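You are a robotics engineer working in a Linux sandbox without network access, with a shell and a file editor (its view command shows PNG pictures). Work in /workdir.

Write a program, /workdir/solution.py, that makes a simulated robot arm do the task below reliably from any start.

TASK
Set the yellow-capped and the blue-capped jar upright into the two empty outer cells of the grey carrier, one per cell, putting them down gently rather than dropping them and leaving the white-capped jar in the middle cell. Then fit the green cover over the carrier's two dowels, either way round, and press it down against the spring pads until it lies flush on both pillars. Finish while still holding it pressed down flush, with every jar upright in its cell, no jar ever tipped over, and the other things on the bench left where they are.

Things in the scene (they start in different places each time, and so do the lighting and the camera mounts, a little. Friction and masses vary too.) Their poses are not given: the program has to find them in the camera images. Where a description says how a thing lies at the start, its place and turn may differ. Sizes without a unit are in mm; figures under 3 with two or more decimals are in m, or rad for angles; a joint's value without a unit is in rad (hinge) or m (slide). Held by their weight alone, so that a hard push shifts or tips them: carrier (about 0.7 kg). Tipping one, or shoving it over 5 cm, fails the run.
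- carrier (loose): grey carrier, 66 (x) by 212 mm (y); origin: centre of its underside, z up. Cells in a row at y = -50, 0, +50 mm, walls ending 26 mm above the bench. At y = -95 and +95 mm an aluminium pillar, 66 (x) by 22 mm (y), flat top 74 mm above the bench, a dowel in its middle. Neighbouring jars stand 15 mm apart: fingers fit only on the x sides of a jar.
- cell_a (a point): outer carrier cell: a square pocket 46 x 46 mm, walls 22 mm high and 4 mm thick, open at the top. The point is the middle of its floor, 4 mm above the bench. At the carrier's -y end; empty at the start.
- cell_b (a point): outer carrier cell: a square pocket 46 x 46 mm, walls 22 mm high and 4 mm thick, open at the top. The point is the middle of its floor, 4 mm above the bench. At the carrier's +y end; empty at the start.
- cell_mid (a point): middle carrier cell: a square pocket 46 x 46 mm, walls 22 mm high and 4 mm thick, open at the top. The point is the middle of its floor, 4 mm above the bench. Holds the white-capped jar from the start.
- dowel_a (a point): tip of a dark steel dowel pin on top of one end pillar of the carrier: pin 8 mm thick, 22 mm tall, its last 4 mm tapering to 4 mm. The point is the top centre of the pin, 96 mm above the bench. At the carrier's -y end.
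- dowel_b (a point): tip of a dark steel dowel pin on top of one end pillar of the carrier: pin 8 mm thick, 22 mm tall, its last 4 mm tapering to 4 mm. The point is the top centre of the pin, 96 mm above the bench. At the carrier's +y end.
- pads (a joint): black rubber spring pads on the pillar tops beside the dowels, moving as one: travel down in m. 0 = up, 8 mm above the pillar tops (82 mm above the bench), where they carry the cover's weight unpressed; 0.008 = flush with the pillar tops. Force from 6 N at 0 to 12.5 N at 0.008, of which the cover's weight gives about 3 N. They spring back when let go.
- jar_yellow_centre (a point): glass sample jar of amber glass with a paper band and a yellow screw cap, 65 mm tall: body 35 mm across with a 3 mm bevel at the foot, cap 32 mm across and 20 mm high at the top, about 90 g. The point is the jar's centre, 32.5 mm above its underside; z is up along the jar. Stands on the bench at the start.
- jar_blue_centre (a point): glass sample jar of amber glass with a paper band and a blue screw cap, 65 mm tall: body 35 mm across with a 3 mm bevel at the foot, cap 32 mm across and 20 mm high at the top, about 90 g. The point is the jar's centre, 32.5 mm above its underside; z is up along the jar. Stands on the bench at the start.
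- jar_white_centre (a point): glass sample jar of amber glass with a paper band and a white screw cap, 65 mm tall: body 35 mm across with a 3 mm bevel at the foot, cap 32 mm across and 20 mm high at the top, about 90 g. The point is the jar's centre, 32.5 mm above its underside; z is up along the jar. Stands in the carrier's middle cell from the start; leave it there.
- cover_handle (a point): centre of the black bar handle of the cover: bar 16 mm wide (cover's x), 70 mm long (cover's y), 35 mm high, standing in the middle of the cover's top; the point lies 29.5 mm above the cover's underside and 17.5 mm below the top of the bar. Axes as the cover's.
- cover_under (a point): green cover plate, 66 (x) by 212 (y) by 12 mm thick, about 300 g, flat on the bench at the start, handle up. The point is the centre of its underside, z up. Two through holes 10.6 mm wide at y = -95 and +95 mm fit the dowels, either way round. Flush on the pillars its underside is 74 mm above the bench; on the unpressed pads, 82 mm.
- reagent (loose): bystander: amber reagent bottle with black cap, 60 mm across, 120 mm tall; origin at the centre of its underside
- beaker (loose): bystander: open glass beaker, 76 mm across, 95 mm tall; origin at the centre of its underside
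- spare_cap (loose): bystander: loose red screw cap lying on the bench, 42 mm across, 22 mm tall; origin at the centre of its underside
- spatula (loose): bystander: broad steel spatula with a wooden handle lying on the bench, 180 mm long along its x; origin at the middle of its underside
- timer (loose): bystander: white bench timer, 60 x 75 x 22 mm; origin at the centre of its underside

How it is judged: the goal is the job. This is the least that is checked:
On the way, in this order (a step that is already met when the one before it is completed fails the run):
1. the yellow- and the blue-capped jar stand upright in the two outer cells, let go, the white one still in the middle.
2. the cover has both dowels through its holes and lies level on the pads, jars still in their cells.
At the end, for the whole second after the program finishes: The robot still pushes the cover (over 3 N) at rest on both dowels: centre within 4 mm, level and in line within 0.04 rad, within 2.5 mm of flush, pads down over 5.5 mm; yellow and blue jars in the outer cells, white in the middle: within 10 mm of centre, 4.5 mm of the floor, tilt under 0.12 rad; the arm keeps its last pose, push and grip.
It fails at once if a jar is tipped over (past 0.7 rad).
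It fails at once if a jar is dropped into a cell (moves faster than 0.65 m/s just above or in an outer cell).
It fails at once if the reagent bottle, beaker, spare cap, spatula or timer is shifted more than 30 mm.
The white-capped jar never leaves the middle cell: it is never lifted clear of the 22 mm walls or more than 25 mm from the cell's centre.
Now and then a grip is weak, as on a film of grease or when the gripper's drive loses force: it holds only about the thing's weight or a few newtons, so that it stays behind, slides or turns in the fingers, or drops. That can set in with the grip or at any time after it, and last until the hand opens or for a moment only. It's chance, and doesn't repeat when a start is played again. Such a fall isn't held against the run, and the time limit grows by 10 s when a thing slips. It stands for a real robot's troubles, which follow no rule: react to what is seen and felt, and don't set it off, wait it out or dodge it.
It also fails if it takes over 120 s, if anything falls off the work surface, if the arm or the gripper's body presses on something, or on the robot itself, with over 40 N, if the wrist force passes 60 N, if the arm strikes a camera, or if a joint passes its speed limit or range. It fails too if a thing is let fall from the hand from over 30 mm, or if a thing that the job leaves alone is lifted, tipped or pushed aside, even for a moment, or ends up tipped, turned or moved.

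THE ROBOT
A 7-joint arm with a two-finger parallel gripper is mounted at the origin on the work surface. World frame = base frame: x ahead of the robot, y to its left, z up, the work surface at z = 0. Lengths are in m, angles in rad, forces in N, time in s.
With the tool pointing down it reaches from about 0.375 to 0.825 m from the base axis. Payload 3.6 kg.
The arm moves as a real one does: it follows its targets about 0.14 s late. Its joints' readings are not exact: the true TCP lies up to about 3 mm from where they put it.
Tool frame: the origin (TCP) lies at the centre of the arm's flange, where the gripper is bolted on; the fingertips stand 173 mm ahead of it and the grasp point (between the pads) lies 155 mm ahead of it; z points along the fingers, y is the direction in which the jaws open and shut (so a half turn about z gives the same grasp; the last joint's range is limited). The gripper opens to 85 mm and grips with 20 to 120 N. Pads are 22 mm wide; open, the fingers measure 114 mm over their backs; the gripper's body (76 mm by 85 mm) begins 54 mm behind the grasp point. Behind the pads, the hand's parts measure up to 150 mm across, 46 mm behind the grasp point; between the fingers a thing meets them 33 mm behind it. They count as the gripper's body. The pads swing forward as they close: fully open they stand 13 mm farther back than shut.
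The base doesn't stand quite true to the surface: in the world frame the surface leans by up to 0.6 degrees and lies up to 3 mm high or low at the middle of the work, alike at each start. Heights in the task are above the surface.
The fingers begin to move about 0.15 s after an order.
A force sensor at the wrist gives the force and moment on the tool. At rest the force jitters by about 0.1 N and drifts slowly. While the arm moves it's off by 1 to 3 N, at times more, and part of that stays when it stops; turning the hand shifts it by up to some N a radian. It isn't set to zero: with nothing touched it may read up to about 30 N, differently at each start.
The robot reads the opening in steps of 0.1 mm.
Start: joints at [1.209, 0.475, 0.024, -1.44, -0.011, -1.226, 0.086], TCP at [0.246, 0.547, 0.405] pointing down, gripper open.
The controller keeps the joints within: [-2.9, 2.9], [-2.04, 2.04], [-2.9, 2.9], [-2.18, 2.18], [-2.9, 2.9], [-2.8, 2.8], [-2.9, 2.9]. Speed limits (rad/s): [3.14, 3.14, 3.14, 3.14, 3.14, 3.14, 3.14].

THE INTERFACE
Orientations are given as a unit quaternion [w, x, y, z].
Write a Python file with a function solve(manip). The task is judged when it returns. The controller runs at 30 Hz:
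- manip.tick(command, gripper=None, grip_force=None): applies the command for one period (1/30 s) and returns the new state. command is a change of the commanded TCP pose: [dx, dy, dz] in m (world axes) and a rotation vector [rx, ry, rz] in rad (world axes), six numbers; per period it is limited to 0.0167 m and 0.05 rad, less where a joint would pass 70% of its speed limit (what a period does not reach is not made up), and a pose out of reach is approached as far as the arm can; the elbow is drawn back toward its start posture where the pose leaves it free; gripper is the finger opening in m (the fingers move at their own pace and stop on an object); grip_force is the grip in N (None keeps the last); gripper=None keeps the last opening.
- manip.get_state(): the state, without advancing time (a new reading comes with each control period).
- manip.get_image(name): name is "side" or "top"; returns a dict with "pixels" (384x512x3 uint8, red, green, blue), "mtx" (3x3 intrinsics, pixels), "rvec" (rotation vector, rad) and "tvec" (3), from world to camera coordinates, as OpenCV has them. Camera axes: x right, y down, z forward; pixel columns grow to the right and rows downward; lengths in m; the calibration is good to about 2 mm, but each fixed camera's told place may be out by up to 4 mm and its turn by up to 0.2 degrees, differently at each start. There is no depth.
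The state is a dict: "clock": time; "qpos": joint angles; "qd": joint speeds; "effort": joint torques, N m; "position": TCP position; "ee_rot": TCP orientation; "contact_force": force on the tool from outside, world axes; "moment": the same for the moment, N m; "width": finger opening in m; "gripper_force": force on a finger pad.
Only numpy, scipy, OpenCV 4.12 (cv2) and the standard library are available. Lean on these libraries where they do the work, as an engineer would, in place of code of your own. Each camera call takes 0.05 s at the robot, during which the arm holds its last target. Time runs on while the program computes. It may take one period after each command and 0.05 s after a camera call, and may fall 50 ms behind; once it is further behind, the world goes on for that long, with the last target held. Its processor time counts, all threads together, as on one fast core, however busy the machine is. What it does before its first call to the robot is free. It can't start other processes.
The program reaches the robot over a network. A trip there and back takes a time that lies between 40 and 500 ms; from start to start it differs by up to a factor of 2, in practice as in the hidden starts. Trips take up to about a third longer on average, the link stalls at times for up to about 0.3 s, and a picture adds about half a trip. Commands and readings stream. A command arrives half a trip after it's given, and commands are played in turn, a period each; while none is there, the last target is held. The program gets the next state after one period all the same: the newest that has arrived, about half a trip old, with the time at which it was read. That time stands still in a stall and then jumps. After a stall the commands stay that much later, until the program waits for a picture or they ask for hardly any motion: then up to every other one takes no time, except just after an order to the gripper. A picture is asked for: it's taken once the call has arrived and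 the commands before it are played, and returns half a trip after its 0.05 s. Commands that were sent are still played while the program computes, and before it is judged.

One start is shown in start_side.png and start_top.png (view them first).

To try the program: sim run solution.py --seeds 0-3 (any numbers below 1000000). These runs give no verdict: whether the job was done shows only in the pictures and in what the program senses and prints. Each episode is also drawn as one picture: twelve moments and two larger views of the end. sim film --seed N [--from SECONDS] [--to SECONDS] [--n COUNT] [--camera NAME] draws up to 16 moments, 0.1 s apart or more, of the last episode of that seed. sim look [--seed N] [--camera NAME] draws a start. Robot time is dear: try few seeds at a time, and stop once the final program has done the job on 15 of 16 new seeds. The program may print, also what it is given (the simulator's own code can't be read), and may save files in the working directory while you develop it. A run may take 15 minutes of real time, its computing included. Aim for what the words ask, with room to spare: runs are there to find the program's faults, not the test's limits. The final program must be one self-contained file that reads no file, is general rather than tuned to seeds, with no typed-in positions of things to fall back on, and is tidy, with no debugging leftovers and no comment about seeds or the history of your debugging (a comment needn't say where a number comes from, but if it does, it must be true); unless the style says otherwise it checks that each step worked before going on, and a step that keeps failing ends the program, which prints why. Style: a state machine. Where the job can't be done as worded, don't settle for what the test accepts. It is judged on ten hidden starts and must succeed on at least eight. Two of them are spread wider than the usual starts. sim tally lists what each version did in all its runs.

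View /workdir/start_side.png

View /workdir/start_top.png

```bash
cd /workdir; ls -la; sim --help; sim run --help; sim look --help; sim film --help; nproc; python3 -c "import cv2,scipy,numpy;print(cv2.__version__,scipy.__version__,numpy.__version__)"; python3 -c "import matplotlib"
```

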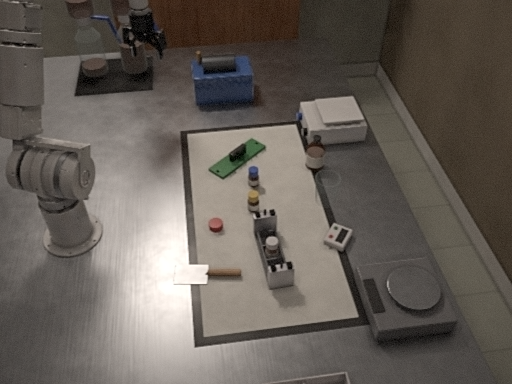

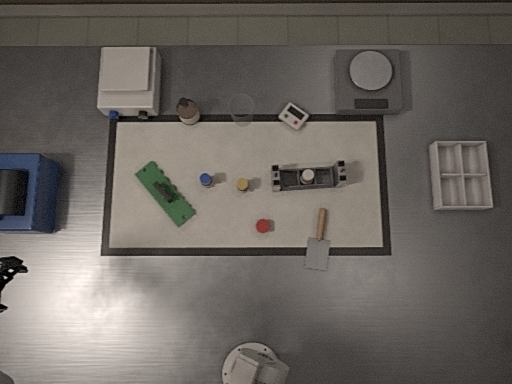

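```text
total 544
drwxr-xr-x  3 agent agent   4096 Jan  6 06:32 .
drwxr-xr-x 23 root  root    4096 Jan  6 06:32 ..
drwxr-xr-x  2 agent agent   4096 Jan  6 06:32 pics
-rw-r--r--  1 agent agent 275666 Jan  1  1970 start_side.png
-rw-r--r--  1 agent agent 264962 Jan  1  1970 start_top.png
usage: sim [-h] {run,look,film,tally} ...

positional arguments:
  {run,look,film,tally}

options:
  -h, --help            show this help message and exit
usage: sim run [-h] [--seeds SEEDS] [--film] program

positional arguments:
  program

options:
  -h, --help     show this help message and exit
  --seeds SEEDS
  --film
usage: sim look [-h] [--seed SEED] [--camera CAMERA]

options:
  -h, --help       show this help message and exit
  --seed SEED
  --camera CAMERA
usage: sim film [-h] [--seed SEED] [--from START] [--to STOP] [--n N]
                [--camera CAMERA]

options:
  -h, --help       show this help message and exit
  --seed SEED
  --from START
  --to STOP
  --n N
  --camera CAMERA
4
4.12.0 1.16.1 2.3.5
Traceback (most recent call last):
  File "<string>", line 1, in <module>
    import matplotlib
ModuleNotFoundError: No module named 'matplotlib'
```

```bash
cd /workdir; cat > probe.py <<'E'
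import numpy as np, pickle, time, os
def solve(m):
    s=m.get_state(); print(s)
    out={'s':s}
    for n in ('top','side'):
        out[n]=[m.get_image(n) for _ in range(3)]
        d=out[n][0]; print(n,d['mtx'],d['rvec'],d['tvec'], m.get_state()['clock'], d.keys())
    for i in range(5):
        s=m.tick([0]*6); print(s['clock'],s['contact_force'],s['moment'])
    os.makedirs('data',exist_ok=True)
    pickle.dump(out,open('data/start_%d.pkl'%int(time.time()*1000),'wb'))
E
sim run probe.py --seeds 0-1; ls data pics; for i in 2 3 4; do sim look --seed $i; done
```

```text
seed 0: ran (4.16 s)
  peaks (forces smoothed over 0.04 s; joint_speed as a share of its limit): {'wrist_N': 0.01, 'joint_speed': 0.0}
  printed:
    {'clock': 0.0, 'qpos': array([ 1.20752709,  0.47555059,  0.02641992, -1.44382272, -0.00818512,
           -1.22735204,  0.08518847]), 'qd': array([-1.08629001e-03, -9.33980962e-04, -8.42203690e-04, -2.57293608e-05,
            7.55175916e-04,  1.54393703e-03, -1.42188765e-05]), 'effort': array([-2.66875826e-01, -4.78947126e+01, -2.37333400e+00,  1.37626610e+01,
           -1.21489223e+00,  1.51405272e-01,  2.16240533e-02]), 'position': array([0.24487253, 0.54658688, 0.4030166 ]), 'ee_rot': array([-2.17998354e-04,  8.39448003e-01,  5.43429884e-01, -3.31128822e-03]), 'contact_force': array([  6.08706841,  11.7998448 , -19.77115032]), 'moment': array([ 0.27830748, -0.35735747, -0.12874847]), 'gripper_force': 0.0, 'width': 0.085455}
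    top [[405.71522189   0.         260.97006407]
     [  0.         405.71522189 190.53874864]
     [  0.           0.           1.        ]] [ 2.08775811 -2.13602148  0.23647671] [-0.0179025   0.53010065  1.11073343] 1.1583 dict_keys(['pixels', 'mtx', 'rvec', 'tvec'])
    side [[521.65101276   0.         255.91052658]
     [  0.         521.65101276 196.30346482]
     [  0.           0.           1.        ]] [ 2.3504663  -0.12377152  0.05854494] [-0.52674074  0.07723511  1.52428392] 2.4333 dict_keys(['pixels', 'mtx', 'rvec', 'tvec'])
    2.4667 [  6.26786203  11.9118427  -19.81642737] [ 0.28441758 -0.35782594 -0.13080874]
    2.5 [  6.06764713  11.77689669 -19.53232775] [ 0.27938459 -0.35628331 -0.12612937]
    2.5333 [  5.89337052  11.80706164 -19.64167113] [ 0.28357975 -0.35435356 -0.12485894]
    2.5667 [  6.19924472  11.67621762 -19.77688824] [ 0.28112126 -0.36256928 -0.13118185]
    2.6 [  6.11566563  11.89613012 -19.69432014] [ 0.28337376 -0.36379167 -0.12358195]
seed 1: ran (3.45 s)
  peaks (forces smoothed over 0.04 s; joint_speed as a share of its limit): {'wrist_N': 0.01, 'joint_speed': 0.0}
  printed:
    {'clock': 0.0, 'qpos': array([ 1.20753135,  0.4755545 ,  0.02641398, -1.44382696, -0.00818392,
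           -1.22734076,  0.08518004]), 'qd': array([-0.00092438, -0.00052278,  0.00127027,  0.00093214,  0.00089416,
            0.00070348,  0.000303  ]), 'effort': array([-2.63725653e-01, -4.78712724e+01, -2.36206540e+00,  1.37905641e+01,
           -1.19401193e+00,  1.60407981e-01,  2.12570416e-02]), 'position': array([0.24487274, 0.54658745, 0.40301291]), 'ee_rot': array([-2.18367279e-04,  8.39446106e-01,  5.43432824e-01, -3.30962854e-03]), 'contact_force': array([  1.78495773, -11.17748174,  -5.09632517]), 'moment': array([-0.12001584,  0.04167407, -0.14335562]), 'gripper_force': 0.0, 'width': 0.085455}
    top [[405.71522189   0.         260.97006407]
     [  0.         405.71522189 190.53874864]
     [  0.           0.           1.        ]] [ 2.06379115 -2.14701037  0.2393437 ] [0.00353398 0.52874702 1.1321384 ] 0.8667 dict_keys(['pixels', 'mtx', 'rvec', 'tvec'])
    side [[521.65101276   0.         255.91052658]
     [  0.         521.65101276 196.30346482]
     [  0.           0.           1.        ]] [ 2.35622074 -0.16694919  0.03891189] [-0.51956451  0.10314964  1.52531865] 1.8 dict_keys(['pixels', 'mtx', 'rvec', 'tvec'])
    1.8417 [  1.81111823 -11.11989137  -5.05105443] [-0.12487797  0.04589507 -0.14415149]
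    1.875 [  2.04912045 -11.21542516  -5.25641142] [-0.11806334  0.03978297 -0.14431081]
    1.9083 [  1.93935004 -11.1825791   -4.9538844 ] [-0.12460064  0.04690556 -0.14597464]
    1.9417 [  1.95436486 -11.21554761  -5.03340301] [-0.1255353   0.04700504 -0.14243577]
    1.975 [  1.81037169 -11.35493171  -5.13456572] [-0.12102003  0.04700205 -0.13902957]
seed 0 drawn, picture: /workdir/pics/film_2_0.png
seed 1 drawn, picture: /workdir/pics/film_2_1.png
2 run
data:
start_1799217215385.pkl
start_1799217217643.pkl

pics:
film_2_0.png
film_2_1.png
picture: /workdir/pics/look_1.png
picture: /workdir/pics/look_2.png
picture: /workdir/pics/look_3.png
```

View /workdir/pics/look_1.png

View /workdir/pics/film_2_1.png

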